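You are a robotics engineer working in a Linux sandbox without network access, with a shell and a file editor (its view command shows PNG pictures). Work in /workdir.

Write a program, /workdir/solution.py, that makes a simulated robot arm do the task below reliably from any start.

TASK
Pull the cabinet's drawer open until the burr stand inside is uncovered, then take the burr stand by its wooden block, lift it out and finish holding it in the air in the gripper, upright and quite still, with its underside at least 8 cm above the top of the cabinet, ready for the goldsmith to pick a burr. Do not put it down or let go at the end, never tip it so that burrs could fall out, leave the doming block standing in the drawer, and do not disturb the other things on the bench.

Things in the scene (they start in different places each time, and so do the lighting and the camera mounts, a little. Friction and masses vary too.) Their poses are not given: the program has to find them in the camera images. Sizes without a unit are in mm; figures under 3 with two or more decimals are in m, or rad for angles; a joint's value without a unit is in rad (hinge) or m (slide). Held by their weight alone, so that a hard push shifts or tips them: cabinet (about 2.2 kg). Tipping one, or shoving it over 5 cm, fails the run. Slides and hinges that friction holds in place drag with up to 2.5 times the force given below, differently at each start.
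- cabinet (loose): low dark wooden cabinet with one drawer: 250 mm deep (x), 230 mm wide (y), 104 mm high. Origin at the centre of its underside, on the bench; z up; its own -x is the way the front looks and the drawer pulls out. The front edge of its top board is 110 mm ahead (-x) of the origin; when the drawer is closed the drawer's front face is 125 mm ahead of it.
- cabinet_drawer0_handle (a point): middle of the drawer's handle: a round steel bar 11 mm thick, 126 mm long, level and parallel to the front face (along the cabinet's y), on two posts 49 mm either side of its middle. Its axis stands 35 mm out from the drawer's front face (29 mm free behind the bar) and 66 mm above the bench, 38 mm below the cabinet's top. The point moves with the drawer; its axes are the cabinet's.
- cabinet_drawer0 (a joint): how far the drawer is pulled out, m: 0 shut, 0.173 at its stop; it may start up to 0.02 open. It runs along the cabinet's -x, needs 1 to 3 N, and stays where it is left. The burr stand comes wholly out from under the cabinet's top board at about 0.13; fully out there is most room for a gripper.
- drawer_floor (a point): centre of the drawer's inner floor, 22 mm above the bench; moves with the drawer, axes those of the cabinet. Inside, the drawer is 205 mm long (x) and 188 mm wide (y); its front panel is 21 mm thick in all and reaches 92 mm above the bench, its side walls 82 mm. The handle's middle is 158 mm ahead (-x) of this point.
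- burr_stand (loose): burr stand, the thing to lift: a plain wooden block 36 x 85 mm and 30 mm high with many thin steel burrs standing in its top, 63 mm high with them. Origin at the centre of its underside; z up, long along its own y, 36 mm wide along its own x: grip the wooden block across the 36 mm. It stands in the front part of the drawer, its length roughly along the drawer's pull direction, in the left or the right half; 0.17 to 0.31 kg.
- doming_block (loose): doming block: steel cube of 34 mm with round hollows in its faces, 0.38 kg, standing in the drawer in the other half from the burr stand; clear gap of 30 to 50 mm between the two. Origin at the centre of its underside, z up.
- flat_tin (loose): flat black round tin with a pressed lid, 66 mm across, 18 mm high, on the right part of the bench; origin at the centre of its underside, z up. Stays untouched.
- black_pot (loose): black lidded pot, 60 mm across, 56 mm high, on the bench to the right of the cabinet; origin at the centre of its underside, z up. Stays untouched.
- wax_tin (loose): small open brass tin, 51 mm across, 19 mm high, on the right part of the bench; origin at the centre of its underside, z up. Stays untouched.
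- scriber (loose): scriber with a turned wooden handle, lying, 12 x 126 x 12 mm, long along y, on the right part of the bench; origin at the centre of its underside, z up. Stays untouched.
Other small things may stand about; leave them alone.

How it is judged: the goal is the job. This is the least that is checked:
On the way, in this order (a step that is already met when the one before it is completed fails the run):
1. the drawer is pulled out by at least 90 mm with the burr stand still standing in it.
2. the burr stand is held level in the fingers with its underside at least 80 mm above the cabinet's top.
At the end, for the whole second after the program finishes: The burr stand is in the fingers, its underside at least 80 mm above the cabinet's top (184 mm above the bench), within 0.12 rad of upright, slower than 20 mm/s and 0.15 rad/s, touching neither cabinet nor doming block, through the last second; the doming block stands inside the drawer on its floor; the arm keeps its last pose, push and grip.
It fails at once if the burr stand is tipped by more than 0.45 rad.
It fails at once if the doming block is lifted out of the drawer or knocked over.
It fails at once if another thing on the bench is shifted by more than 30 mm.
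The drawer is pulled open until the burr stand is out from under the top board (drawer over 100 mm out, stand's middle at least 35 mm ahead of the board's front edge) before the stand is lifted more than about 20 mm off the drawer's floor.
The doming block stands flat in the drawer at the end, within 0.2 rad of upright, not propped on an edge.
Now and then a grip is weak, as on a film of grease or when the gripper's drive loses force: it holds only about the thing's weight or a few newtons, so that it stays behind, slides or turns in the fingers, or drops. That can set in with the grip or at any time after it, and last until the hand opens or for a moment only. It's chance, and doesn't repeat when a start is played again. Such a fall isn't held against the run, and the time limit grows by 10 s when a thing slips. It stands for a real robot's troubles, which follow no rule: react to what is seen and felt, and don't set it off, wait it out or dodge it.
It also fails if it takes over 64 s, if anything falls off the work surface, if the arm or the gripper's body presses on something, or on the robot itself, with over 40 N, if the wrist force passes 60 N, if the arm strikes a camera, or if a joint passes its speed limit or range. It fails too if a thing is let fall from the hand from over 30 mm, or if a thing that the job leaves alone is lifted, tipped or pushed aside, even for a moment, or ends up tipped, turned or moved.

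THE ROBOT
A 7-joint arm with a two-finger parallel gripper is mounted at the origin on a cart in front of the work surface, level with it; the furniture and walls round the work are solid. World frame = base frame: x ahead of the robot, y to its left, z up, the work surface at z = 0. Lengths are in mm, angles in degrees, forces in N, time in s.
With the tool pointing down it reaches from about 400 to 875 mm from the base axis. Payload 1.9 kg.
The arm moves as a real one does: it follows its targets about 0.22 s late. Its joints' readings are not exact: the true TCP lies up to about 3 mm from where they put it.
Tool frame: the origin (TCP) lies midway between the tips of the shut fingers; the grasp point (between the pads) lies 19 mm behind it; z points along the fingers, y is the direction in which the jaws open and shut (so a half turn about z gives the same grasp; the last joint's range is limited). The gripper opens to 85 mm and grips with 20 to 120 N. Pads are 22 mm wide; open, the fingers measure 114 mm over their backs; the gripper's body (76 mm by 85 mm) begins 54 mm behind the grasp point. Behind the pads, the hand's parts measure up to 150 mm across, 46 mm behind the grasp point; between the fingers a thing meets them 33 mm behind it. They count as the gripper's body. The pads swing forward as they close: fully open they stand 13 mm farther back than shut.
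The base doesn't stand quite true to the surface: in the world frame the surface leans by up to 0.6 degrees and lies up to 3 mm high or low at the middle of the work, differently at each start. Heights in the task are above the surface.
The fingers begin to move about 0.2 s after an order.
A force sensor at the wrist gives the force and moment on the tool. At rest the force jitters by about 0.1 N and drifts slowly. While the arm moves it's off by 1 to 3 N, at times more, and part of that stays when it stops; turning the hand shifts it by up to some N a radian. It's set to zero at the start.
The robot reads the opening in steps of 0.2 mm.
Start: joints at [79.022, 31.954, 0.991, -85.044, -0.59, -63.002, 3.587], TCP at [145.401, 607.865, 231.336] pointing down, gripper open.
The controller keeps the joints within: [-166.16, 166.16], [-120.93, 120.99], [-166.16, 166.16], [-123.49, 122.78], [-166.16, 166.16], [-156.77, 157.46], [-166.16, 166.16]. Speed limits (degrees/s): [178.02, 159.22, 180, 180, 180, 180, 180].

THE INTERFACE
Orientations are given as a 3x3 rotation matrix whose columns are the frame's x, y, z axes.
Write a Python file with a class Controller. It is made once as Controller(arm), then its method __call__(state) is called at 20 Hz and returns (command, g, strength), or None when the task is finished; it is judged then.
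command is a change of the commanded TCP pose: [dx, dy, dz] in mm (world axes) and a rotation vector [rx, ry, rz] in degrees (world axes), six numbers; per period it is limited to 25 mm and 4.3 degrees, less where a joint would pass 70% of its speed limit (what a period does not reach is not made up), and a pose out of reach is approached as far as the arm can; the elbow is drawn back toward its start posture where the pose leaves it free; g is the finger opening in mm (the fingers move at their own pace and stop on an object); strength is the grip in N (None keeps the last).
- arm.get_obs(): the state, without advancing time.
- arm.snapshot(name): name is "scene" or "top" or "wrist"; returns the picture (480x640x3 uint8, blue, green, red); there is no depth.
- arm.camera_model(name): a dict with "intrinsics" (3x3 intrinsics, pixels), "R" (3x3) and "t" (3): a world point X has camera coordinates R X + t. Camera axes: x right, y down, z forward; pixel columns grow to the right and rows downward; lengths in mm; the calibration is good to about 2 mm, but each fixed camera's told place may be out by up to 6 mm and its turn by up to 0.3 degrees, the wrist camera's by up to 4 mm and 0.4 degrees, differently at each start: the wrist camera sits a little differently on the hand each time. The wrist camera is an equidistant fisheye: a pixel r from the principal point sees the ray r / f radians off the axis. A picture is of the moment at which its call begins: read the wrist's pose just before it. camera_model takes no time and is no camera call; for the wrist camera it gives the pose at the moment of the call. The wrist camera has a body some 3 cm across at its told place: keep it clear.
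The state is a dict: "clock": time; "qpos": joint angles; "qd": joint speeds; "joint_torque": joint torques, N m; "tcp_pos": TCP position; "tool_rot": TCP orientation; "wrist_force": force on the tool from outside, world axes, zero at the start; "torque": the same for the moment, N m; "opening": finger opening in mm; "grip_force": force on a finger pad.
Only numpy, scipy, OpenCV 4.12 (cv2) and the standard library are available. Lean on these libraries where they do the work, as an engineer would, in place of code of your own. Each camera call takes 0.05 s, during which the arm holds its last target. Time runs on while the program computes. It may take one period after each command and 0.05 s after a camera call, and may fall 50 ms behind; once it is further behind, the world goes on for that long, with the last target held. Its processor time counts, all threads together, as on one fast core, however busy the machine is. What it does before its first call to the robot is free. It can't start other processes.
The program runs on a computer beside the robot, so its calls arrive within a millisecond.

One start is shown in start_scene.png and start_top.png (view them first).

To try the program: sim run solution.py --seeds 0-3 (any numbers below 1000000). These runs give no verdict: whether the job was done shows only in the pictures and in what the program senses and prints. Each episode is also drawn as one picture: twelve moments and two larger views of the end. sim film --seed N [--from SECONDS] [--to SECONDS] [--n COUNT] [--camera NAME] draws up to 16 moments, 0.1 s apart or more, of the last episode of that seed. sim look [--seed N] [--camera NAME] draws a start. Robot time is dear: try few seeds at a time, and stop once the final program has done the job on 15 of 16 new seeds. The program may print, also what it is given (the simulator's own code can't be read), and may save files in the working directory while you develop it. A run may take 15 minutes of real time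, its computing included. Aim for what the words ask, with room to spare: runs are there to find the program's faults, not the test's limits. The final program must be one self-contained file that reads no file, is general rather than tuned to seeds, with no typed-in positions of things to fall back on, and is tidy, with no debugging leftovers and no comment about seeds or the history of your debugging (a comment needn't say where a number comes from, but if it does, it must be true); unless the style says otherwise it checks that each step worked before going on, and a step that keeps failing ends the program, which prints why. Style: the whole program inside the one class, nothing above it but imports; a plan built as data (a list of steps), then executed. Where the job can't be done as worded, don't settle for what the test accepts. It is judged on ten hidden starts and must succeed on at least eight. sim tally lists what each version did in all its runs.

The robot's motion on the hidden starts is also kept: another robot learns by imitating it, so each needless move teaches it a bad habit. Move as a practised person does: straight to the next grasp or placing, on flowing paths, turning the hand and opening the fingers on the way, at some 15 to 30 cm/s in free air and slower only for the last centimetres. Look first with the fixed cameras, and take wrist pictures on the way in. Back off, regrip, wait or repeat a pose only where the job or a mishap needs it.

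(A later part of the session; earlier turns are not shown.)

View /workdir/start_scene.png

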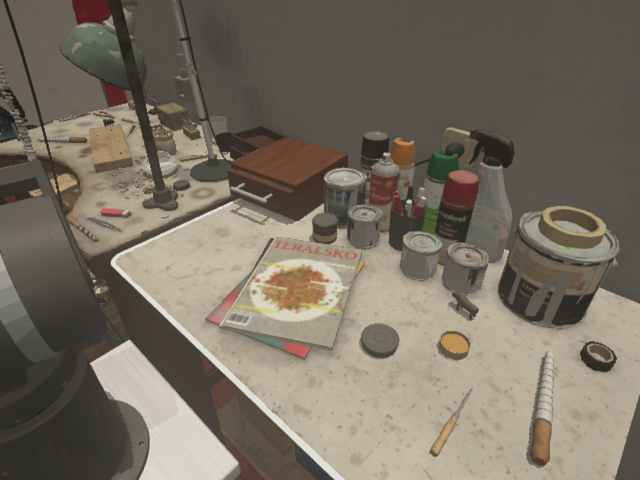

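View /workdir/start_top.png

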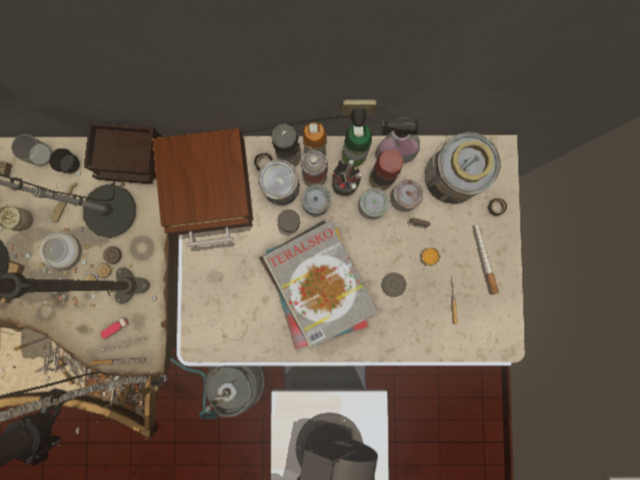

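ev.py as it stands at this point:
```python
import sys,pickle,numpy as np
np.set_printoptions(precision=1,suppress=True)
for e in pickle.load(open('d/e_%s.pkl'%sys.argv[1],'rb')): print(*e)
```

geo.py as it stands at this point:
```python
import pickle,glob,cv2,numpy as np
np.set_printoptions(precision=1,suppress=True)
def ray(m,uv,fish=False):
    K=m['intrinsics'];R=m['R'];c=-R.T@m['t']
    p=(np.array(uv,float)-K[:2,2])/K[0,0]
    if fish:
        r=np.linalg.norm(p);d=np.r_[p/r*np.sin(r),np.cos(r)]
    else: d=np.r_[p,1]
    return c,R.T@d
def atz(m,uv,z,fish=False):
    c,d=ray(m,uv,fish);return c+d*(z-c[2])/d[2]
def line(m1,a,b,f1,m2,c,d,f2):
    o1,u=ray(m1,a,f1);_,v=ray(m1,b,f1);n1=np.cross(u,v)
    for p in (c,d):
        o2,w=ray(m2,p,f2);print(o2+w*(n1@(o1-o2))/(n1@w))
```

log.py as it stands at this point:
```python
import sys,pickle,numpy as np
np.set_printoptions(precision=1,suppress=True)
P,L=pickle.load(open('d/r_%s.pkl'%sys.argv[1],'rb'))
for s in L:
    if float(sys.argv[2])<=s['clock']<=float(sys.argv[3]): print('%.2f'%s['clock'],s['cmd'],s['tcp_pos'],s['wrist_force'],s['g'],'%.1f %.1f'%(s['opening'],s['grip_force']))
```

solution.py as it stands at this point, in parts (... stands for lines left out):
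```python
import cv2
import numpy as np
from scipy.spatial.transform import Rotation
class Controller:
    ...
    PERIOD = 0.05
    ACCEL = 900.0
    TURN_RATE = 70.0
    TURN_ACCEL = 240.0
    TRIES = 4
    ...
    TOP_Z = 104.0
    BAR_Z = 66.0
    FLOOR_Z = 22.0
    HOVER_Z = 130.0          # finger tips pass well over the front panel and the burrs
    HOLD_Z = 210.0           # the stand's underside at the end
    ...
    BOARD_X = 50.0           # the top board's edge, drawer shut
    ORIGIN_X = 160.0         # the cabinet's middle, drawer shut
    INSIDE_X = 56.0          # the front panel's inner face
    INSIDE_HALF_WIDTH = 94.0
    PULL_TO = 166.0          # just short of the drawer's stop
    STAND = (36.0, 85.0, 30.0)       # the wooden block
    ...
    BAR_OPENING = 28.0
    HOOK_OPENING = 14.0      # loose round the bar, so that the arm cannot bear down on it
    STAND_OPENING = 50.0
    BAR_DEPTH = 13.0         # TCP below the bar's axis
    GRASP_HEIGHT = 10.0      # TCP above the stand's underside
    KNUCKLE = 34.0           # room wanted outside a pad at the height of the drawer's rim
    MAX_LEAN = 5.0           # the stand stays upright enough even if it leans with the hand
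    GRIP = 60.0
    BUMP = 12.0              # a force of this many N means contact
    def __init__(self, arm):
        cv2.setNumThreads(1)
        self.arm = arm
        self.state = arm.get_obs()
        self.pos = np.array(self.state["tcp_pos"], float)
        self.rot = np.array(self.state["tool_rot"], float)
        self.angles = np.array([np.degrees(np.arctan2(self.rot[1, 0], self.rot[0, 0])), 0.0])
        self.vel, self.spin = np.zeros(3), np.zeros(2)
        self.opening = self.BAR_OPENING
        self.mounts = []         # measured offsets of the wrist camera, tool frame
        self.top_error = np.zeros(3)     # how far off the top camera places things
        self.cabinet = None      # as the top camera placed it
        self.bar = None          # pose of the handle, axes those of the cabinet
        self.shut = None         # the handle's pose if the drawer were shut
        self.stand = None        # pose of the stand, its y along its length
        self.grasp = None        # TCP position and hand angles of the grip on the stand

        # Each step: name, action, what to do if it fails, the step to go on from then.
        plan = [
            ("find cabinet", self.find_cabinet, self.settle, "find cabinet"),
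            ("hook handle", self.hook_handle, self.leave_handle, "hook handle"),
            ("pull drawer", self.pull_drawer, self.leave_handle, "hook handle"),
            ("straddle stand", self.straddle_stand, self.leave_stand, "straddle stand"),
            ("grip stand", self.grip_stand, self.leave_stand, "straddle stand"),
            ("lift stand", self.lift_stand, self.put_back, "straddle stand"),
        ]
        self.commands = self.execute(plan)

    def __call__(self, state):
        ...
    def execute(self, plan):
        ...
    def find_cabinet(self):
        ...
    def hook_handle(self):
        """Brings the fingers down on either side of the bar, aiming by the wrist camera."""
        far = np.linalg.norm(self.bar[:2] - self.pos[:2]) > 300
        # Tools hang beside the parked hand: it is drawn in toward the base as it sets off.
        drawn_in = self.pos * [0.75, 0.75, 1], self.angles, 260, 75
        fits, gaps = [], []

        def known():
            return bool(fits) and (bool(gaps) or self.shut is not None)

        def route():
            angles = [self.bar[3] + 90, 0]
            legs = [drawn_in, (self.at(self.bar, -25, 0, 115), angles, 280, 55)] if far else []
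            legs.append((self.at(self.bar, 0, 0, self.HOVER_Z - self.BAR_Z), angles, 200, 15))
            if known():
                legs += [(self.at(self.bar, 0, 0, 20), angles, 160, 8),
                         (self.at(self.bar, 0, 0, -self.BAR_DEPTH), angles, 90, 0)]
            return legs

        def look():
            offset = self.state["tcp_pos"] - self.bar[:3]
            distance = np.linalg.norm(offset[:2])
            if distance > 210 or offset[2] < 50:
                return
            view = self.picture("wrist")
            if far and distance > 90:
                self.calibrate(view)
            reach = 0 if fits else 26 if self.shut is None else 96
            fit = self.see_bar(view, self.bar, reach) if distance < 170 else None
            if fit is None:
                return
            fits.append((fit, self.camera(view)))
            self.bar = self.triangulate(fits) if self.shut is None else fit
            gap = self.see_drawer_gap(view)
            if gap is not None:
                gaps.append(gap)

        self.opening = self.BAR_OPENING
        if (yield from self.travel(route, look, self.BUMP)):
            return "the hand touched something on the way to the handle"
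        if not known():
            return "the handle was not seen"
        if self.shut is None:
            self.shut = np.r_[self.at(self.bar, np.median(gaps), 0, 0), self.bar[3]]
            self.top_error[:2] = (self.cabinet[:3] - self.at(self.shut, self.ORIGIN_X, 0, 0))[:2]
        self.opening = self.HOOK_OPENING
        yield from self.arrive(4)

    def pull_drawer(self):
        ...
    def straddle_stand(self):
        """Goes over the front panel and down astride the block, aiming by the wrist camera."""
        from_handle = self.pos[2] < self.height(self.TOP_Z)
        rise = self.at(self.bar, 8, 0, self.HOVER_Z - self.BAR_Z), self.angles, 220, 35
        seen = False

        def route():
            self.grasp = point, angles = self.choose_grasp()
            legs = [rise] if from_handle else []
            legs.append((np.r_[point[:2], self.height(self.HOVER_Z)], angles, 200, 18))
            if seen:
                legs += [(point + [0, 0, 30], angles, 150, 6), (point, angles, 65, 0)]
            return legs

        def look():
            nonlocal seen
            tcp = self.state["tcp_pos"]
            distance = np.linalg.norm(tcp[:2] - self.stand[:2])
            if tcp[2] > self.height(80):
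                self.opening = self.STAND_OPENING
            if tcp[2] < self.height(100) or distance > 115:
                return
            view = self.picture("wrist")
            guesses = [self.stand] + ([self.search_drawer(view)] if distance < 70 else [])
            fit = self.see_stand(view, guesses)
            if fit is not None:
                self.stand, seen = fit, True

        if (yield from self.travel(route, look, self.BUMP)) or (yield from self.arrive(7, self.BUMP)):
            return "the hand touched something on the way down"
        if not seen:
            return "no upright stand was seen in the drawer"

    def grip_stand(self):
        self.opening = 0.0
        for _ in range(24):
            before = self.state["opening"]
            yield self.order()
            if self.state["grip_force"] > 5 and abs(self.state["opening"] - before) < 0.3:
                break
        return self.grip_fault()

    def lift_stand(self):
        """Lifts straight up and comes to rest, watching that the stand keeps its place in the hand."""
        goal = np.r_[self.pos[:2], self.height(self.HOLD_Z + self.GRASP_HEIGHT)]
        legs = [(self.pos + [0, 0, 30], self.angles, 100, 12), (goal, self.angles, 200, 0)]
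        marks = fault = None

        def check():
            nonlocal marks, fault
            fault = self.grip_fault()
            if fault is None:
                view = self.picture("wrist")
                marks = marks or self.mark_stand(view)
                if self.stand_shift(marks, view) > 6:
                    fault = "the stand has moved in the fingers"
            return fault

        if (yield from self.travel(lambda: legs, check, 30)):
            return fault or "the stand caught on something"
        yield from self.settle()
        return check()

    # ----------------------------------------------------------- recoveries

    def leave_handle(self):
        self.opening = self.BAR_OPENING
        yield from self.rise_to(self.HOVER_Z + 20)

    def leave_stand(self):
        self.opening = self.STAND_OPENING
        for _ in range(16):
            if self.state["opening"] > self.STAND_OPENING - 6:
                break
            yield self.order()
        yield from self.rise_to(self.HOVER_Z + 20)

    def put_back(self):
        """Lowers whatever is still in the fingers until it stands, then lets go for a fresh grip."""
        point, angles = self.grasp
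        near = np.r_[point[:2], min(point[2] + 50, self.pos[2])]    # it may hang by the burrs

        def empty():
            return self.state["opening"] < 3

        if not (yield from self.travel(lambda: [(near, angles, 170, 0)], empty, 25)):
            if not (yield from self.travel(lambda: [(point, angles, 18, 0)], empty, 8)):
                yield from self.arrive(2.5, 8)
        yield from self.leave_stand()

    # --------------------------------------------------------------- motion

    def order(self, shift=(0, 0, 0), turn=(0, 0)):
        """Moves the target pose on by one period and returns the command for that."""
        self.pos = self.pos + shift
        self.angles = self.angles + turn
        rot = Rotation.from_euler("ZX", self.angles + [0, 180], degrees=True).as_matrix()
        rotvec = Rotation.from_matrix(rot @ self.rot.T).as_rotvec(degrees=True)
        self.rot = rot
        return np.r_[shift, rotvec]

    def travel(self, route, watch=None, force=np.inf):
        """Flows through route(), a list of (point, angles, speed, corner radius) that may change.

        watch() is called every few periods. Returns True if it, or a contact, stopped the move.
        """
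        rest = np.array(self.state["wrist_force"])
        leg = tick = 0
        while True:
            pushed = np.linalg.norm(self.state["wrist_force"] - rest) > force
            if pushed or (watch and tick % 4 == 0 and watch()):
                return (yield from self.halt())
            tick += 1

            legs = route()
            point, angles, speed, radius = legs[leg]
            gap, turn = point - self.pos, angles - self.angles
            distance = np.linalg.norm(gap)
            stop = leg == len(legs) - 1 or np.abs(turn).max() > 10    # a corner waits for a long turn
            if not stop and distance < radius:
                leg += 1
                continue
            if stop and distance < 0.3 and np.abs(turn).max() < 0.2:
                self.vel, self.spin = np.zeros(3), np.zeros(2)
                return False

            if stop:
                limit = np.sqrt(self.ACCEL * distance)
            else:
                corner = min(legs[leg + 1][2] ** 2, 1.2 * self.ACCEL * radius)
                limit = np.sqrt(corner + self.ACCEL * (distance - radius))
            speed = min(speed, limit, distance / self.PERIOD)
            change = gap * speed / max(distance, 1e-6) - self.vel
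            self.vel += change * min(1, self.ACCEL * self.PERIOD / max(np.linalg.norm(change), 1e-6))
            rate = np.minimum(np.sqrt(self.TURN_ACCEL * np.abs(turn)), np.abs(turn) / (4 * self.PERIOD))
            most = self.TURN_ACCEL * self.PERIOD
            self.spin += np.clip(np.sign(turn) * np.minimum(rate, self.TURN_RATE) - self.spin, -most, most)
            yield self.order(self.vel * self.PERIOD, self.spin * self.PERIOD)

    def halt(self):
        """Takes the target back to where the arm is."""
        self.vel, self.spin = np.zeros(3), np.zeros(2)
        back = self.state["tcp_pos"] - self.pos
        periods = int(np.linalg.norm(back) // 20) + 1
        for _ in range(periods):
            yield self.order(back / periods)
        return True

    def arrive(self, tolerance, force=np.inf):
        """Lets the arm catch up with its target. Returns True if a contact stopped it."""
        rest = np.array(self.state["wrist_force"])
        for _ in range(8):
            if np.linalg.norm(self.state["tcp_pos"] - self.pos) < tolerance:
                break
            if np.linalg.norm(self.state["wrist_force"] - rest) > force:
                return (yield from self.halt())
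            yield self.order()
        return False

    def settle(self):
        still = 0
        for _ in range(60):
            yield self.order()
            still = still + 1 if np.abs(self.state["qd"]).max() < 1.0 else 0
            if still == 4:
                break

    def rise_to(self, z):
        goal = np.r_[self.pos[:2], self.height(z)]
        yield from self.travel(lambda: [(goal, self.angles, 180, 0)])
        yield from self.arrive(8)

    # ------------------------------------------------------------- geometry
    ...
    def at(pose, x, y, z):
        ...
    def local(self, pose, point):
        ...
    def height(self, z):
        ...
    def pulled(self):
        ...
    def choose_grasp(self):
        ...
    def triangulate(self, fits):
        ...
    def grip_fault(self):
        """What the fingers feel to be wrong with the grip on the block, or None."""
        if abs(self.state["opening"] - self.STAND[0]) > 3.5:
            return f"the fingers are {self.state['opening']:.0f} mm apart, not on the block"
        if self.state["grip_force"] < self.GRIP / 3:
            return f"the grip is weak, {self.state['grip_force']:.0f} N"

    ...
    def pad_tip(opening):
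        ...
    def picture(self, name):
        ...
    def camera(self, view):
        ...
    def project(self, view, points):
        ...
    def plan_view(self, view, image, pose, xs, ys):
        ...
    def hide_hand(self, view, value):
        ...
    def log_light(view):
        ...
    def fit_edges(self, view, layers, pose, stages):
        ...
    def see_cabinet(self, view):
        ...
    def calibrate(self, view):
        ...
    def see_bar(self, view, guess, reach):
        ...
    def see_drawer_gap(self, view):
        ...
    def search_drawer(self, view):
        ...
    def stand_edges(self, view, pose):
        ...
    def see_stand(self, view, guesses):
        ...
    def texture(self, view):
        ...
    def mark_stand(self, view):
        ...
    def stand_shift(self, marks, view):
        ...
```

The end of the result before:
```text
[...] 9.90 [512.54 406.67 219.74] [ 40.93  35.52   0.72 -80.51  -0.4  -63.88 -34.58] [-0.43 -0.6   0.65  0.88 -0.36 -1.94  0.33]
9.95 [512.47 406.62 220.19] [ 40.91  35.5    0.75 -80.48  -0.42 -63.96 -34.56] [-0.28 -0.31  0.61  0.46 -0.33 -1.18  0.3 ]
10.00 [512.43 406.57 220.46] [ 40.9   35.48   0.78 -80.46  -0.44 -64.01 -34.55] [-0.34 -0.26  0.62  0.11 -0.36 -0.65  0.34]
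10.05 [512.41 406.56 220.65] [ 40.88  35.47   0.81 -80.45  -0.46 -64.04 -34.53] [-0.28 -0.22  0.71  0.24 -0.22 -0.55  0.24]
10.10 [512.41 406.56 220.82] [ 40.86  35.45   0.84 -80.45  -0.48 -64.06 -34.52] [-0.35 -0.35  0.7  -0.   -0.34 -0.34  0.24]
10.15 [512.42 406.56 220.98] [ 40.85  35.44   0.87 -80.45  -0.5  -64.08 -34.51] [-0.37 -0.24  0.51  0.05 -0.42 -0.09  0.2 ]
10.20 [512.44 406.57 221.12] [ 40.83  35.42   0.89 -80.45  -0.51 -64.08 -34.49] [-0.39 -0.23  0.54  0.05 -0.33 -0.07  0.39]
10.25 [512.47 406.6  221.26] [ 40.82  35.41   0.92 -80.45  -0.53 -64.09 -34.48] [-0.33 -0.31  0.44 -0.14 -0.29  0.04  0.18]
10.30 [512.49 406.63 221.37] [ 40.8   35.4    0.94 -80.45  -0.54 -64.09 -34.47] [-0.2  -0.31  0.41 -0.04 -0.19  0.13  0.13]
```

```bash
cd /workdir; python3 - <<'E'
s=open('solution.py').read()
def rep(a,b):
    global s
    assert a in s,a
    s=s.replace(a,b)
rep('''        yield from self.settle()
        return check()
''','''        # Every command also eases the elbow along, so none is sent while the arm comes to rest.
        still = 0
        for _ in range(40):
            if check():
                return fault
            self.state = self.arm.get_obs()
            still = still + 1 if np.abs(self.state["qd"]).max() < 1.0 else 0
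            if still == 3:
                return None
        return "the arm did not come to rest"
''')
a=s.index("    def settle(");b=s.index("    def rise_to(")
s=s[:a]+s[b:]
rep('self.find_cabinet, self.settle,','self.find_cabinet, self.pause,')
rep('self.grip_stand, self.leave_stand,','self.grip_stand, self.let_go,')
rep('''    def leave_handle(self):''','''    def pause(self):
        yield self.order()

    def leave_handle(self):''')
rep('''    def leave_stand(self):
        self.opening = self.STAND_OPENING
        for _ in range(16):
            if self.state["opening"] > self.STAND_OPENING - 6:
                break
            yield self.order()
        yield from self.rise_to(self.HOVER_Z + 20)
''','''    def leave_stand(self):
        self.opening = self.STAND_OPENING
        yield from self.rise_to(self.HOVER_Z + 20)

    def let_go(self):
        """Opens the fingers, and rises for a new look unless the block still stands between them."""
        self.opening = self.STAND_OPENING
        for _ in range(16):
            if self.state["opening"] > self.STAND_OPENING - 3:
                break
            yield self.order()
        fit = self.see_stand(self.picture("wrist"), [self.stand])
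        moved = np.inf if fit is None else np.abs(np.r_[self.local(self.stand, fit[:3])[:2], fit[3] - self.stand[3]])
        self.astride = self.pos[2] < self.height(self.TOP_Z) and bool(np.all(moved < np.array([3, 7, 4])))
        if not self.astride:
            yield from self.leave_stand()
''')
rep("                yield from self.arrive(2.5, 8)\n        yield from self.leave_stand()","                yield from self.arrive(2.5, 8)\n        yield from self.let_go()")
rep("        self.grasp = None ","        self.astride = False     # after letting go: the block is still between the fingers\n        self.grasp = None ")
rep('''        seen = False

        def route():
            self.grasp = point, angles = self.choose_grasp()
            legs = [rise] if from_handle else []
''','''        seen = astride = self.astride
        self.astride = False

        def route():
            self.grasp = point, angles = self.choose_grasp()
            if astride:
                return [(point, angles, 40, 0)]
            legs = [rise] if from_handle else []
''')
open('solution.py','w').write(s)
E
sed -i 's/yield from s.settle()/yield from s.arrive(1)/g' inj.txt
(cat solution.py wrap.txt; sed "s/XXX/slip/" inj.txt) > dev_slip.py; sim run dev_slip.py --seeds 106,104 | grep -v printed; python3 -c "
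import pickle,glob,numpy as np
np.set_printoptions(precision=2,suppress=True,linewidth=200)
for t in ('405.8',):
  P,L=pickle.load(open('d/r_%s.pkl'%t,'rb'))
  for s in [p['st'] for p in P[-14:]]: print('%.2f'%s['clock'],s['tcp_pos'],s['qd'])
"; python3 log.py 405.8 12 15 | awk 'NR%2'; python3 ev.py 405.8 | grep fit0.25 | tail -3;python3 ev.py 429.6 | grep fit0.25 | tail -3
```

```text
seed 106: ran (20.95 s)
  peaks (forces smoothed over 0.04 s; joint_speed as a share of its limit): {'wrist_N': 18.0, 'joint_speed': 0.24}
    9.2 s, lift stand: the stand has moved in the fingers
    13.8 s, lift stand: the grip is weak, 14 N
    Done: the burr stand is held upright above the cabinet.
    tag 405.8 mount [-0.2  0.5 -2.5] bar [359.9 348.3  65.9  -2.4] pulled 166 stand [144.  -41.5] -5 lean 0.0
    end open 34.8 F [-0.1 -0.3 -1.4] z 208 shift [0.  0.  0.1 0.2 0.1 0.  0.3 0.  0.  0.1 0.3 0.7 0.2 0.4 0.2 0.6 0.4 0.5
     0.3 0.1 0.2 0.3 0.3] stand scores [0.69, 0.74, 0.17, 0.54, 0.53, 0.5, 0.5, 0.52, 0.52, 0.66, 0.57, 0.38, 0.38, 0.4, 0.4, 0.4, 0.39, 0.41, 0.42] min bar 0.42
seed 104: ran (16.8 s)
  peaks (forces smoothed over 0.04 s; joint_speed as a share of its limit): {'wrist_N': 12.89, 'joint_speed': 0.32}
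    9.2 s, lift stand: the stand has moved in the fingers
    Done: the burr stand is held upright above the cabinet.
    tag 429.6 mount [-2.6 -1.1 -2. ] bar [398.1 290.2  67.9   5.5] pulled 166 stand [145.3 -42. ] -0 lean 0.0
    end open 34.6 F [-0.1  0.5 -2.2] z 210 shift [0.  0.  0.1 0.1 0.1 0.  0.  0.1 0.  0.  0.1 0.1 0.1 0.1 0.1 0.1 0.1 0.1
     0.1 0.1 0.1] stand scores [0.65, 0.63, 0.63, 0.44, 0.43, 0.39, 0.42, 0.53] min bar 0.44
seed 104 drawn, picture: /workdir/pics/film_46_104.png
seed 106 drawn, picture: /workdir/pics/film_46_106.png
2 run
18.65 [500.13 302.63 152.15] [ -0.13 -11.52   0.03   7.83  -0.9  -20.21   0.81]
18.90 [500.81 302.13 190.54] [  0.1   -8.39  -0.03   8.14  -2.37 -16.67   0.81]
19.05 [501.96 301.74 207.86] [  0.02  -5.28  -0.02   5.5   -1.29 -10.33   0.74]
19.10 [502.08 301.56 211.71] [-0.   -4.09  0.03  4.37 -1.11 -8.65  0.52]
19.15 [502.13 301.39 214.66] [ 0.02 -3.04 -0.04  3.49 -0.81 -6.49  0.32]
19.20 [502.2  301.25 216.77] [ 0.01 -1.88  0.05  2.33 -0.59 -4.51  0.35]
19.25 [502.22 301.13 218.13] [ 0.08 -1.23 -0.05  1.59 -0.46 -3.04  0.15]
19.30 [502.2  301.01 218.95] [ 0.05 -0.53 -0.15  0.9  -0.27 -2.08  0.16]
19.35 [502.18 300.92 219.43] [ 0.09 -0.34 -0.1   0.72 -0.23 -1.39  0.07]
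19.40 [502.17 300.85 219.71] [-0.05 -0.18  0.02  0.39 -0.35 -0.88  0.09]
19.45 [502.18 300.81 219.92] [ 0.05 -0.09  0.13  0.25 -0.15 -0.55  0.06]
19.50 [502.2  300.79 220.1 ] [ 0.01 -0.17  0.08  0.2  -0.19 -0.4   0.13]
19.55 [502.23 300.77 220.25] [-0.01 -0.21  0.01  0.22  0.01 -0.23 -0.07]
19.60 [502.25 300.78 220.4 ] [-0.07 -0.33 -0.13  0.09 -0.03 -0.14  0.01]
12.00 [491.6 303.6  37. ] [491.7 303.9  42.6] [-0.2  0.1 -1.8] 0.0 34.8 61.4
12.10 [491.6 303.6  35.2] [491.7 303.9  40.8] [-0.  -0.2 -1.8] 0.0 34.8 61.4
12.20 [491.6 303.6  33.4] [491.7 303.9  39. ] [-0.2  0.2 -1.5] 0.0 34.8 61.4
12.30 [491.6 303.6  31.9] [491.7 303.8  37.2] [-0.1  0.  -2.3] 0.0 34.8 61.4
12.40 [491.6 303.6  31.9] [491.7 303.8  35.4] [ 0.   0.4 -2. ] 0.0 34.8 61.4
12.50 [491.6 303.6  31.9] [491.6 303.8  33.9] [-0.5  0.2  0.8] 50.0 34.8 61.8
12.60 [491.6 303.6  31.9] [491.8 303.8  33.8] [-1.3 -1.3 13.3] 50.0 34.8 63.3
12.70 [491.6 303.6  31.9] [492.  303.8  33.8] [-1.1 -1.9 12.7] 50.0 34.8 63.2
12.80 [491.6 303.6  31.9] [492.1 303.9  33.3] [-0.1  0.4  0.4] 0.0 47.9 0.0
12.95 [491.6 303.6  31.9] [492.  303.8  32.9] [-0.1  0.1  0.3] 0.0 50.0 0.0
13.05 [491.6 303.6  31.9] [492.  303.8  32.9] [-0.1  0.2  0.5] 0.0 50.0 0.0
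13.15 [491.6 303.6  31.9] [492.  303.8  32.9] [-0.2  0.3  0.2] 0.0 36.8 0.0
13.25 [491.6 303.6  34.2] [492.2 303.9  33. ] [ 0.5 -0.2 12.4] 0.0 34.8 63.9
13.40 [491.6 303.6  43.7] [492.1 303.9  33. ] [0.9 0.4 3.6] 0.0 34.8 63.4
13.50 [491.6 303.6  53.7] [492.  303.8  32.9] [ 1.   0.6 -1.2] 0.0 35.7 20.8
13.65 [491.6 303.6  70.4] [489.4 302.4  39.4] [-0.3  0.4 -1.7] 0.0 35.7 16.5
13.75 [488.9 302.2  43.4] [488.1 301.8  48. ] [ 0.  -0.  -0.6] 0.0 35.7 10.9
13.85 [491.6 303.6  43.4] [488.3 302.3  56.4] [0.2 0.1 1.6] 0.0 26.1 0.0
13.95 [491.6 303.6  41.6] [489.5 303.   55.4] [0.  0.3 0.7] 0.0 10.0 0.0
14.05 [490.5 303.3  53.4] [490.1 303.2  50.7] [-2.4  0.3  6.6] 50.0 0.0 3.3
14.15 [490.5 303.3  53.4] [489.8 302.9  48.7] [-0.1 -0.6  2.9] 50.0 -0.0 1.3
14.25 [490.5 303.3  53.4] [489.7 302.9  49.3] [ 0.2 -0.9  4.8] 50.0 -0.0 2.5
14.35 [490.5 303.3  53.4] [489.3 302.7  50.7] [-3.6  0.3 10.1] 50.0 13.4 5.0
14.45 [490.5 303.3  53.4] [489.5 302.9  51.9] [-2.   3.8 16.3] 50.0 28.3 7.9
14.55 [490.5 303.3  53.4] [489.7 303.   52.3] [-0.6 -0.3  0.4] 50.0 43.3 0.0
14.70 [490.5 303.3  60.1] [489.1 302.6  52.3] [ 0.1 -0.3  0.1] 50.0 50.0 0.0
14.80 [490.5 303.3  75.9] [488.7 302.4  52.7] [ 0.3 -0.2 -0.2] 50.0 50.0 0.0
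14.90 [490.5 303.3  93.9] [489.1 302.9  57.4] [-0.5 -0.5  0.3] 50.0 50.0 0.0
15.00 [490.5 303.3 111.9] [489.3 303.5  68.8] [-0.8 -0.2 -0.4] 50.0 50.0 0.0
16.2 fit0.25 [502.4 300.8  21.9  -7.7] 0.41
16.2 fit0.25 [502.1 300.3  21.9  -8.4] 0.42
16.2 fit0.25 [502.1 300.8  21.9  -7.9] 0.42
6.85 fit0.25 [546.7 262.2  23.9   5.1] 0.42
12.85 fit0.25 [546.7 262.2  23.9   5.1] 0.58
12.85 fit0.25 [546.8 263.2  23.9   4.6] 0.53
```

```bash
cd /workdir; python3 - <<'E'
s=open('solution.py').read()
def rep(a,b):
    global s
    assert a in s,a
    s=s.replace(a,b)
a=s.index("    def put_back(");b=s.index("    # --------------------------------------------------------------- motion")
s=s[:a]+'''    def put_back(self):
        """Lowers the stand until it stands and lets go, or backs away if it has left the fingers."""
        def on_block():
            return self.state["opening"] > self.STAND[0] - 5

        def empty():
            return self.state["opening"] < 3 or not (on_block() or self.state["grip_force"] > 1)

        yield from self.arrive(3)
        point, angles = self.grasp
        sag = 26 if on_block() else 50    # how far it may have slid: at worst it hangs by the burrs
        near = np.r_[point[:2], min(point[2] + sag, self.pos[2])]
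        for leg, force in (((near, angles, 170, 0), 25), ((point, angles, 18, 0), 8)):
            if (yield from self.travel(lambda: [leg], empty, force)) or (yield from self.arrive(3, force)):
                break
        yield from self.leave_stand() if empty() else self.let_go()

'''+s[b:]
rep('''            pushed = np.linalg.norm(self.state["wrist_force"] - rest) > force
            if pushed or (watch and tick % 4 == 0 and watch()):
                return (yield from self.halt())
''','''            if np.linalg.norm(self.state["wrist_force"] - rest) > force:
                return (yield from self.halt())
            if watch and tick % 4 == 0 and watch():
                return (yield from self.halt(coast=0.15))
''')
rep('''    def halt(self):
        """Takes the target back to where the arm is."""
        self.vel, self.spin = np.zeros(3), np.zeros(2)
        back = self.state["tcp_pos"] - self.pos
''','''    def halt(self, coast=0.0):
        """Takes the target back to where the arm is, or will be after coasting for that long."""
        back = self.state["tcp_pos"] + coast * self.vel - self.pos
        self.vel, self.spin = np.zeros(3), np.zeros(2)
''')
open('solution.py','w').write(s)
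E
cat > t12.py <<'E'
from geo import *
import solution
c=solution.Controller.__new__(solution.Controller);c.top_error=np.zeros(3)
rng=np.random.default_rng(0)
stages = [((12, 16, 0, 12), (2, 2, 1, 3), 2.0), ((3, 6, 0, 3), (0.75, 1, 1, 0.75), 1.3)]
D=[]
for f in sorted(glob.glob('d/r_*.pkl')):
    P,L=pickle.load(open(f,'rb'));true=P[-1]['est']['stand']
    t0=max([s['clock'] for a,s in zip(L,L[1:]) if a['g']==0 and s['g']==50]+[0]) if f.endswith('405.8.pkl') else 0
    for p in P:
        st=p['state']
        if p['wrist'] and 'stand' in p['est'] and st['grip_force']<1 and st['tcp_pos'][2]>95 and st['clock']>t0: D.append((p,true))
for con in (0.25,0.15,0.1):
  good=[];err=[];bad=[]
  for p,true in D:
    c.mounts=list(p['est']['mounts']);l=c.hide_hand(p,cv2.GaussianBlur(c.log_light(p),(0,0),0.7))
    for k,g in enumerate((true+rng.uniform(-1,1,4)*[8,10,0,8],true+[0,0,0,50],true+[-28,0,0,0])):
        for s in stages: g,sc=c.fit_edges(p,[(l,con,c.stand_edges(p,g))],g,[s])
        if k==0: good.append(sc);err.append(np.abs(np.r_[c.local(true,g[:3])[:2],g[3]-true[3]]))
        else: bad.append(sc)
  print(con,len(good),'true min %.2f p10 %.2f'%(min(good),np.percentile(good,10)),'wrong max %.2f p90 %.2f'%(max(bad),np.percentile(bad,90)),'err max',np.max(err,0))
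E
python3 t12.py
```

```text
0.25 37 true min 0.37 p10 0.42 wrong max 0.47 p90 0.34 err max [2.2 1.9 1.8]
0.15 37 true min 0.41 p10 0.46 wrong max 0.50 p90 0.36 err max [ 2.3 13.2  2.3]
0.1 37 true min 0.48 p10 0.53 wrong max 0.51 p90 0.40 err max [ 2.3 13.2  2. ]
```

```bash
cd /workdir; (cat solution.py wrap.txt; sed "s/XXX/slip/" inj.txt) > dev_slip.py; sim run dev_slip.py --seeds 101 | grep -v printed; python3 log.py 414.8 8.9 13 | awk 'NR%3==0'
```

```text
seed 101: ran (16.05 s)
  peaks (forces smoothed over 0.04 s; joint_speed as a share of its limit): {'wrist_N': 16.23, 'joint_speed': 0.21}
    9.2 s, lift stand: the stand has moved in the fingers
    Done: the burr stand is held upright above the cabinet.
    tag 414.8 mount [-2.1  0.3 -3. ] bar [392.2 367.1  63.7  -4.4] pulled 166 stand [142.5  40.7] -7 lean 0.0
    end open 35.2 F [-0.3 -0.4 -2.3] z 206 shift [0.  0.1 0.1 0.2 0.1 0.  0.3 0.3 0.3 0.3 0.3 0.4 0.4 0.3 0.3 0.4 0.4 0.3
     0.3 0.3 0.3] stand scores [0.73, 0.68, 0.77, 0.75, 0.67, 0.68, 0.68, 0.66, 0.71] min bar 0.5
seed 101 drawn, picture: /workdir/pics/film_47_101.png
1 run
9.05 [537.5 396.7 148.4] [537.2 396.7 103.8] [-0.3  0.2 -2. ] 0.0 34.6 61.6
9.25 [537.2 396.7 141.4] [537.8 397.2 135.5] [ 0.1 -0.3 -1. ] 0.0 34.6 61.6
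9.40 [537.2 396.7 127.9] [537.8 397.3 142.4] [-0.6  0.1 -2.6] 0.0 34.6 61.6
9.55 [537.3 396.7 102.4] [538.4 397.9 141.3] [-1.  -0.3 -1.4] 0.0 34.6 61.6
9.70 [537.4 396.7  77.3] [541.4 400.3 125.1] [ 0.6  0.8 -0.9] 0.0 34.6 61.6
9.85 [537.4 396.7  60.1] [538.7 398.1  96.9] [-1.3 -0.2 -0.9] 0.0 34.6 61.6
10.00 [537.5 396.7  55.7] [537.7 397.2  73.9] [-0.   0.  -2.9] 0.0 34.6 61.6
10.15 [537.5 396.7  55.7] [537.3 396.8  61.2] [-0.4  0.4 -2.5] 0.0 34.6 61.6
10.30 [537.5 396.7  53.9] [537.7 397.1  58.2] [-0.1  0.2 -2. ] 0.0 34.6 61.6
10.45 [537.5 396.7  51.2] [538.  397.3  57.2] [-0.1 -0.2 -1.5] 0.0 34.6 61.6
10.60 [537.5 396.7  48.5] [537.8 397.2  54.4] [ 0.   0.3 -2.4] 0.0 34.6 61.6
10.75 [537.5 396.7  45.8] [537.6 397.1  51.4] [ 0.  -0.2 -2.4] 0.0 34.6 61.6
10.90 [537.5 396.7  43.1] [537.6 397.   48.6] [-0.1  0.2 -2.5] 0.0 34.6 61.6
11.05 [537.5 396.7  40.4] [537.6 397.   46. ] [-0.4  0.1 -2.4] 0.0 34.6 61.6
11.20 [537.5 396.7  37.7] [537.6 397.   43.2] [-0.7  0.2 -2. ] 0.0 34.6 61.6
11.35 [537.5 396.7  35. ] [537.6 397.   40.5] [-0.8  0.1 -1.8] 0.0 34.6 61.6
11.50 [537.5 396.7  32.3] [537.6 397.   37.8] [-0.6  0.3 -1.8] 0.0 34.6 61.6
11.65 [537.5 396.7  29.7] [537.6 397.   35.1] [-0.7 -0.1 -1.9] 0.0 34.6 61.6
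11.80 [537.5 396.7  29.7] [537.6 397.   32.5] [-0.7  0.  -1.6] 50.0 34.6 61.6
11.95 [537.5 396.7  29.7] [537.7 397.   31.6] [-3.  -0.1 12.4] 50.0 34.6 63.3
12.10 [537.5 396.7  29.7] [538.  397.2  31.1] [-0.7  0.2  0.1] 0.0 47.9 0.0
12.30 [537.5 396.7  29.7] [537.6 397.5  30.7] [-0.2  0.1  0.1] 0.0 50.0 0.0
12.45 [537.5 396.7  29.7] [537.6 397.7  30.6] [-0.4  0.1  0.6] 0.0 36.8 0.6
12.65 [537.5 396.7  36.4] [538.1 397.5  30.9] [-1.3  2.8 13.8] 0.0 34.6 63.3
12.80 [537.5 396.7  51.4] [538.1 397.4  30.7] [-0.   0.5  0.6] 0.0 35.2 34.3
13.00 [537.5 396.7  78.2] [535.6 395.2  40.5] [-0.4  0.3 -2.5] 0.0 35.2 32.0
```

```bash
cd /workdir; python3 - <<'E'
s=open('solution.py').read()
def rep(a,b):
    global s
    assert a in s,a
    s=s.replace(a,b)
rep("self.GRIP / 3","0.7 * self.GRIP")
rep('''        for _ in range(24):
            before = self.state["opening"]
            yield self.order()
            if self.state["grip_force"] > 5 and abs(self.state["opening"] - before) < 0.3:
                break
''','''        for _ in range(18):
            before = self.state["opening"]
            yield self.order()
            if not self.grip_fault() and abs(self.state["opening"] - before) < 0.3:
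                break
''')
a=s.index("        marks = fault = None");b=s.index("        # Every command also")
s=s[:a]+'''        marks, shift = None, 0.0

        def look():
            nonlocal marks, shift
            view = self.picture("wrist")
            marks = marks or self.mark_stand(view)
            shift = self.stand_shift(marks, view)

        def fault():
            return "the stand has moved in the fingers" if shift > 6 else self.grip_fault()

        stopped = yield from self.travel(lambda: legs, 30, look, fault)
        if stopped:
            return stopped
'''+s[b:]
rep('''            if check():
                return fault
            self.state = self.arm.get_obs()
''','''            look()
            self.state = self.arm.get_obs()
            if fault():
                return fault()
''')
rep('''    def travel(self, route, watch=None, force=np.inf):''','''    def travel(self, route, force=np.inf, look=None, stop_if=None):''')
rep('''        watch() is called every few periods. Returns True if it, or a contact, stopped the move.
''','''        look() is called every few periods. A contact of that force, or stop_if(), ends the move
        early: then the reason is returned.
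''')
rep('''                return (yield from self.halt())
            if watch and tick % 4 == 0 and watch():
                return (yield from self.halt(coast=0.15))
            tick += 1
''','''                yield from self.halt()
                return self.TOUCHED
            if look and tick % 4 == 0:
                look()
            tick += 1
            reason = stop_if and stop_if()
            if reason:
                yield from self.halt(coast=0.15)
                return reason
''')
rep('''np.zeros(2)
                return False
''','''np.zeros(2)
                return None
''')
rep('''            yield self.order(back / periods)
        return True
''','''            yield self.order(back / periods)
''')
rep('''Returns True if a contact stopped it."""''','''A contact of that force stops it, and is reported."""''')
rep('''                return (yield from self.halt())
            yield self.order()
        return False
''','''                yield from self.halt()
                return self.TOUCHED
            yield self.order()
''')
rep("    TRIES = 4\n",'    TRIES = 4\n    TOUCHED = "the hand met something in its way"\n')
rep('''        if (yield from self.travel(route, look, self.BUMP)):
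            return "the hand touched something on the way to the handle"
''','''        if (yield from self.travel(route, self.BUMP, look)):
            return self.TOUCHED
''')
rep('''        if (yield from self.travel(route, look, self.BUMP)) or (yield from self.arrive(7, self.BUMP)):
            return "the hand touched something on the way down"
''','''        if (yield from self.travel(route, self.BUMP, look)) or (yield from self.arrive(7, self.BUMP)):
            return self.TOUCHED
''')
rep("self.travel(lambda: [leg], empty, force)","self.travel(lambda: [leg], force, stop_if=empty)")
rep('''        fit = self.see_stand(self.picture("wrist"), [self.stand])
        moved = np.inf if fit is None else np.abs(np.r_[self.local(self.stand, fit[:3])[:2], fit[3] - self.stand[3]])
        self.astride = self.pos[2] < self.height(self.TOP_Z) and bool(np.all(moved < np.array([3, 7, 4])))
''','''        fit = self.see_stand(self.picture("wrist"), [self.stand])
        if fit is not None and self.pos[2] < self.height(self.TOP_Z):
            across, along, _ = np.abs(self.local(self.stand, fit[:3]))
            self.astride = across < 3 and along < 7 and abs(fit[3] - self.stand[3]) < 4
''')
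open('solution.py','w').write(s)
E
grep -n "travel(" solution.py; python3 -m pyflakes solution.py 2>/dev/null; awk 'length>115' solution.py; sim run solution.py --seeds 200-207 | grep -v -e printed
```

```text
148:        if (yield from self.travel(route, self.BUMP, look)):
160:        yield from self.travel(lambda: [(goal, self.angles, 160, 0)], force=22)
209:        if (yield from self.travel(route, self.BUMP, look)) or (yield from self.arrive(7, self.BUMP)):
238:        stopped = yield from self.travel(lambda: legs, 30, look, fault)
293:            if (yield from self.travel(lambda: [leg], force, stop_if=empty)) or (yield from self.arrive(3, force)):
308:    def travel(self, route, force=np.inf, look=None, stop_if=None):
374:        yield from self.travel(lambda: [(goal, self.angles, 180, 0)])
seed 200: ran (11.4 s)
  peaks (forces smoothed over 0.04 s; joint_speed as a share of its limit): {'wrist_N': 15.67, 'joint_speed': 0.3}
    Done: the burr stand is held upright above the cabinet.
seed 201: ran (11.4 s)
  peaks (forces smoothed over 0.04 s; joint_speed as a share of its limit): {'wrist_N': 15.57, 'joint_speed': 0.2}
    Done: the burr stand is held upright above the cabinet.
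seed 202: ran (11.55 s)
  peaks (forces smoothed over 0.04 s; joint_speed as a share of its limit): {'wrist_N': 13.07, 'joint_speed': 0.3}
    Done: the burr stand is held upright above the cabinet.
seed 203: ran (11.4 s)
  peaks (forces smoothed over 0.04 s; joint_speed as a share of its limit): {'wrist_N': 14.1, 'joint_speed': 0.2}
    Done: the burr stand is held upright above the cabinet.
seed 204: ran (11.55 s)
  peaks (forces smoothed over 0.04 s; joint_speed as a share of its limit): {'wrist_N': 11.13, 'joint_speed': 0.21}
    Done: the burr stand is held upright above the cabinet.
seed 205: ran (11.6 s)
  peaks (forces smoothed over 0.04 s; joint_speed as a share of its limit): {'wrist_N': 11.41, 'joint_speed': 0.26}
    Done: the burr stand is held upright above the cabinet.
seed 206: ran (11.4 s)
  peaks (forces smoothed over 0.04 s; joint_speed as a share of its limit): {'wrist_N': 12.86, 'joint_speed': 0.21}
    Done: the burr stand is held upright above the cabinet.
seed 207: ran (11.5 s)
  peaks (forces smoothed over 0.04 s; joint_speed as a share of its limit): {'wrist_N': 12.81, 'joint_speed': 0.23}
    Done: the burr stand is held upright above the cabinet.
seed 200 drawn, picture: /workdir/pics/film_55_200.png
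seed 201 drawn, picture: /workdir/pics/film_55_201.png
seed 202 drawn, picture: /workdir/pics/film_55_202.png
seed 203 drawn, picture: /workdir/pics/film_55_203.png
seed 204 drawn, picture: /workdir/pics/film_55_204.png
seed 205 drawn, picture: /workdir/pics/film_55_205.png
seed 206 drawn, picture: /workdir/pics/film_55_206.png
seed 207 drawn, picture: /workdir/pics/film_55_207.png
8 run
```

```bash
cd /workdir; sim run solution.py --seeds 208-215 | grep -v -e printed -e drawn; python3 -c "
import cv2,glob,numpy as np
r=[]
for s in range(200,216):
    im=cv2.imread(sorted(glob.glob('pics/film_*_%d.png'%s))[-1])
    a=cv2.resize(im[450:590,930:1070],(250,250),interpolation=cv2.INTER_CUBIC);b=im[775:1025,175:425].copy();cv2.putText(a,str(s),(180,20),0,.7,(0,255,0),2)
    r.append(np.hstack([a,b]))
cv2.imwrite('a.png',np.vstack([np.hstack(r[i:i+4]) for i in range(0,16,4)]))"; sim tally
```

View /workdir/a.png

```text
seed 208: ran (11.4 s)
  peaks (forces smoothed over 0.04 s; joint_speed as a share of its limit): {'wrist_N': 15.32, 'joint_speed': 0.26}
    Done: the burr stand is held upright above the cabinet.
seed 209: ran (11.4 s)
  peaks (forces smoothed over 0.04 s; joint_speed as a share of its limit): {'wrist_N': 9.26, 'joint_speed': 0.26}
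    Done: the burr stand is held upright above the cabinet.
seed 210: ran (15.9 s)
  peaks (forces smoothed over 0.04 s; joint_speed as a share of its limit): {'wrist_N': 13.91, 'joint_speed': 0.26}
    9.1 s, lift stand: the grip is weak, 27 N
    Done: the burr stand is held upright above the cabinet.
seed 211: ran (11.45 s)
  peaks (forces smoothed over 0.04 s; joint_speed as a share of its limit): {'wrist_N': 11.45, 'joint_speed': 0.32}
    Done: the burr stand is held upright above the cabinet.
seed 212: ran (11.45 s, 0.05 s of it while the program computed)
  peaks (forces smoothed over 0.04 s; joint_speed as a share of its limit): {'wrist_N': 16.0, 'joint_speed': 0.26}
    Done: the burr stand is held upright above the cabinet.
seed 213: ran (11.45 s)
  peaks (forces smoothed over 0.04 s; joint_speed as a share of its limit): {'wrist_N': 12.39, 'joint_speed': 0.24}
    Done: the burr stand is held upright above the cabinet.
seed 214: ran (11.35 s)
  peaks (forces smoothed over 0.04 s; joint_speed as a share of its limit): {'wrist_N': 15.15, 'joint_speed': 0.32}
    Done: the burr stand is held upright above the cabinet.
seed 215: ran (11.5 s)
  peaks (forces smoothed over 0.04 s; joint_speed as a share of its limit): {'wrist_N': 11.85, 'joint_speed': 0.2}
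    Done: the burr stand is held upright above the cabinet.
8 run
versions 1-2: 12 runs
version 3, dev.py: 3 runs, on seeds 0,5-6; peak wrist force 41 N, highest fall 0 mm, largest shift of a thing to be left alone 0 mm
version 4, dev.py: 3 runs, on seeds 0,5,7; peak wrist force 61 N, highest fall 0 mm, largest shift of a thing to be left alone 0 mm
version 5, dev2.py: 8 runs, on seeds 1-4,7-10; peak wrist force 1 N, highest fall 0 mm, largest shift of a thing to be left alone 0 mm
version 6, dev.py: 6 runs, on seeds 1-5,7; peak wrist force 16 N, highest fall 0 mm, largest shift of a thing to be left alone 0 mm
version 7, dev_slip.py: 1 runs, on seeds 8; peak wrist force 14 N, highest fall 0 mm, largest shift of a thing to be left alone 0 mm
version 8, dev_pull.py: 1 runs, on seeds 9; peak wrist force 13 N, highest fall 0 mm, largest shift of a thing to be left alone 0 mm
version 9, dev_long.py: 1 runs, on seeds 2; peak wrist force 15 N, highest fall 0 mm, largest shift of a thing to be left alone 0 mm
version 10, dev_lean.py: 1 runs, on seeds 1; peak wrist force 14 N, highest fall 0 mm, largest shift of a thing to be left alone 0 mm
version 11, dev.py: 8 runs, on seeds 100-107; peak wrist force 16 N, highest fall 0 mm, largest shift of a thing to be left alone 0 mm
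version 12, dev_slip.py: 2 runs, on seeds 104,106; peak wrist force 18 N, highest fall 0 mm, largest shift of a thing to be left alone 0 mm
version 13, dev_slip.py: 1 runs, on seeds 101; peak wrist force 16 N, highest fall 0 mm, largest shift of a thing to be left alone 0 mm
version 14, solution.py as it stands: 16 runs, on seeds 200-215; peak wrist force 16 N, highest fall 0 mm, largest shift of a thing to be left alone 0 mm
```

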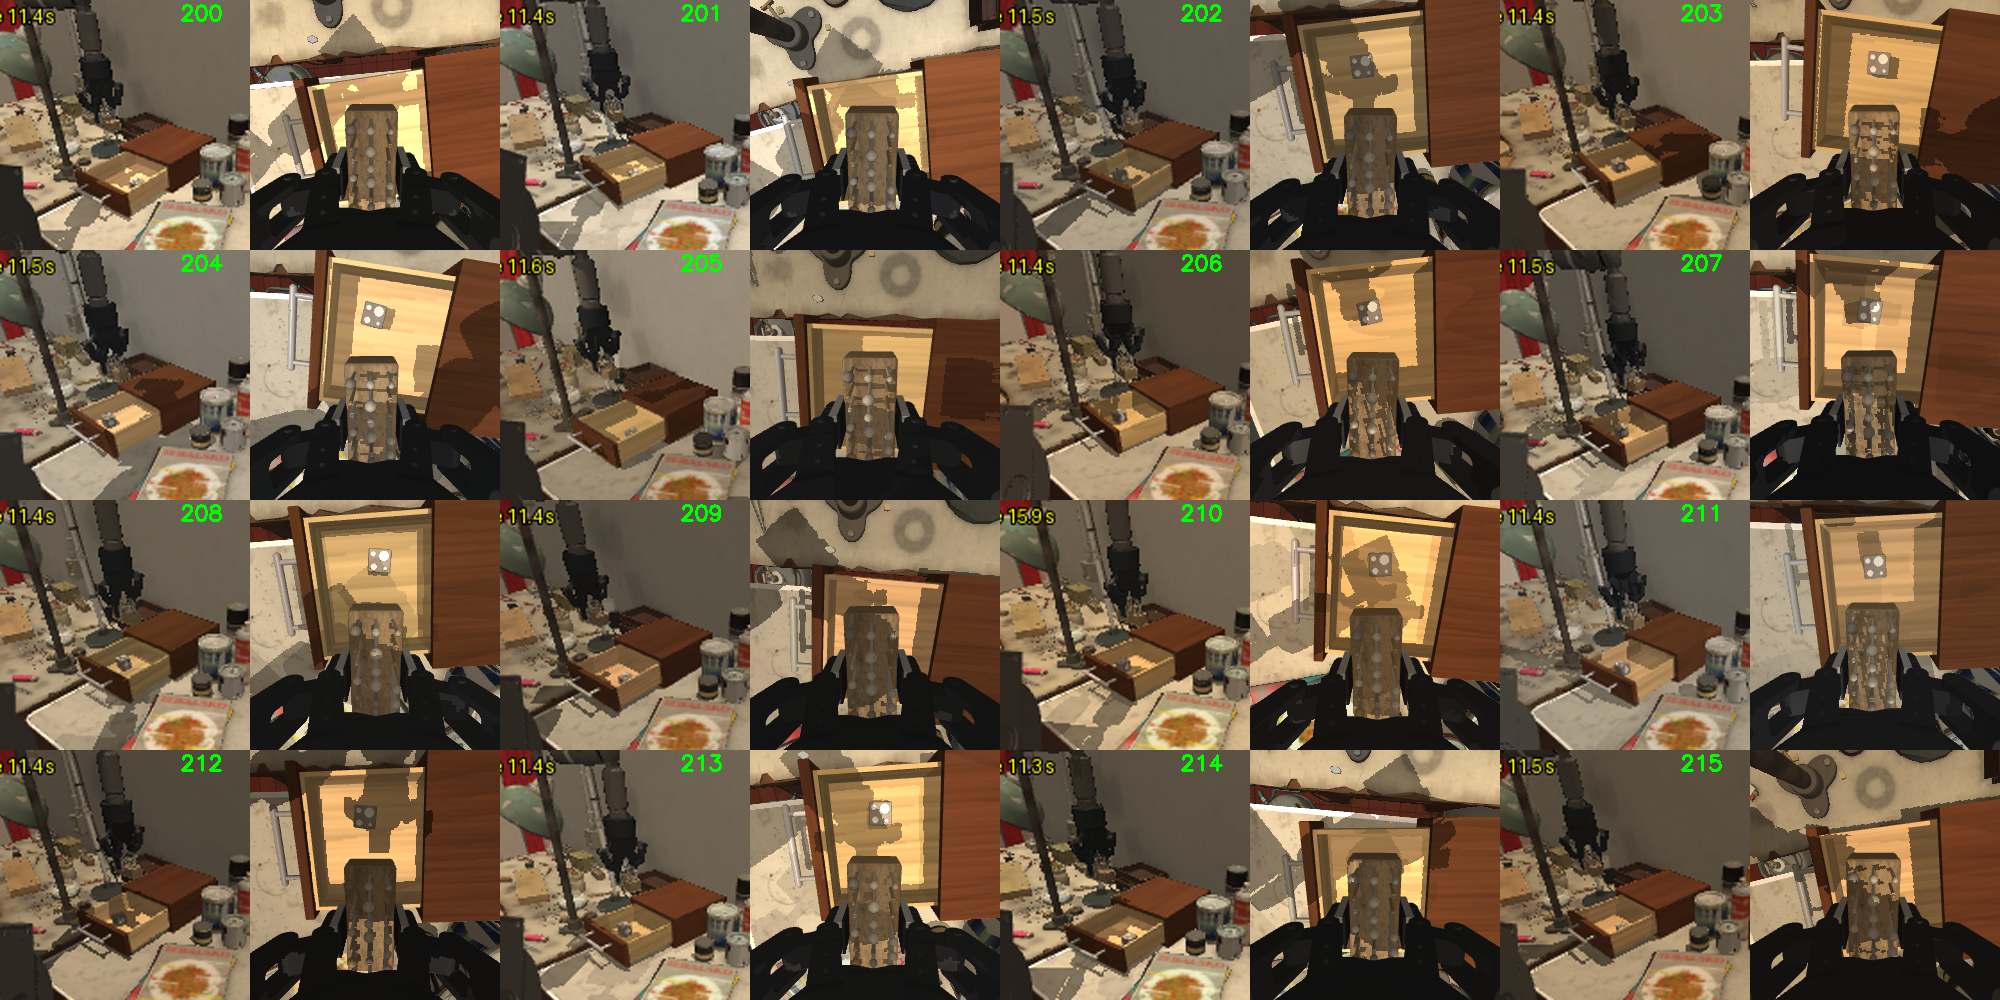

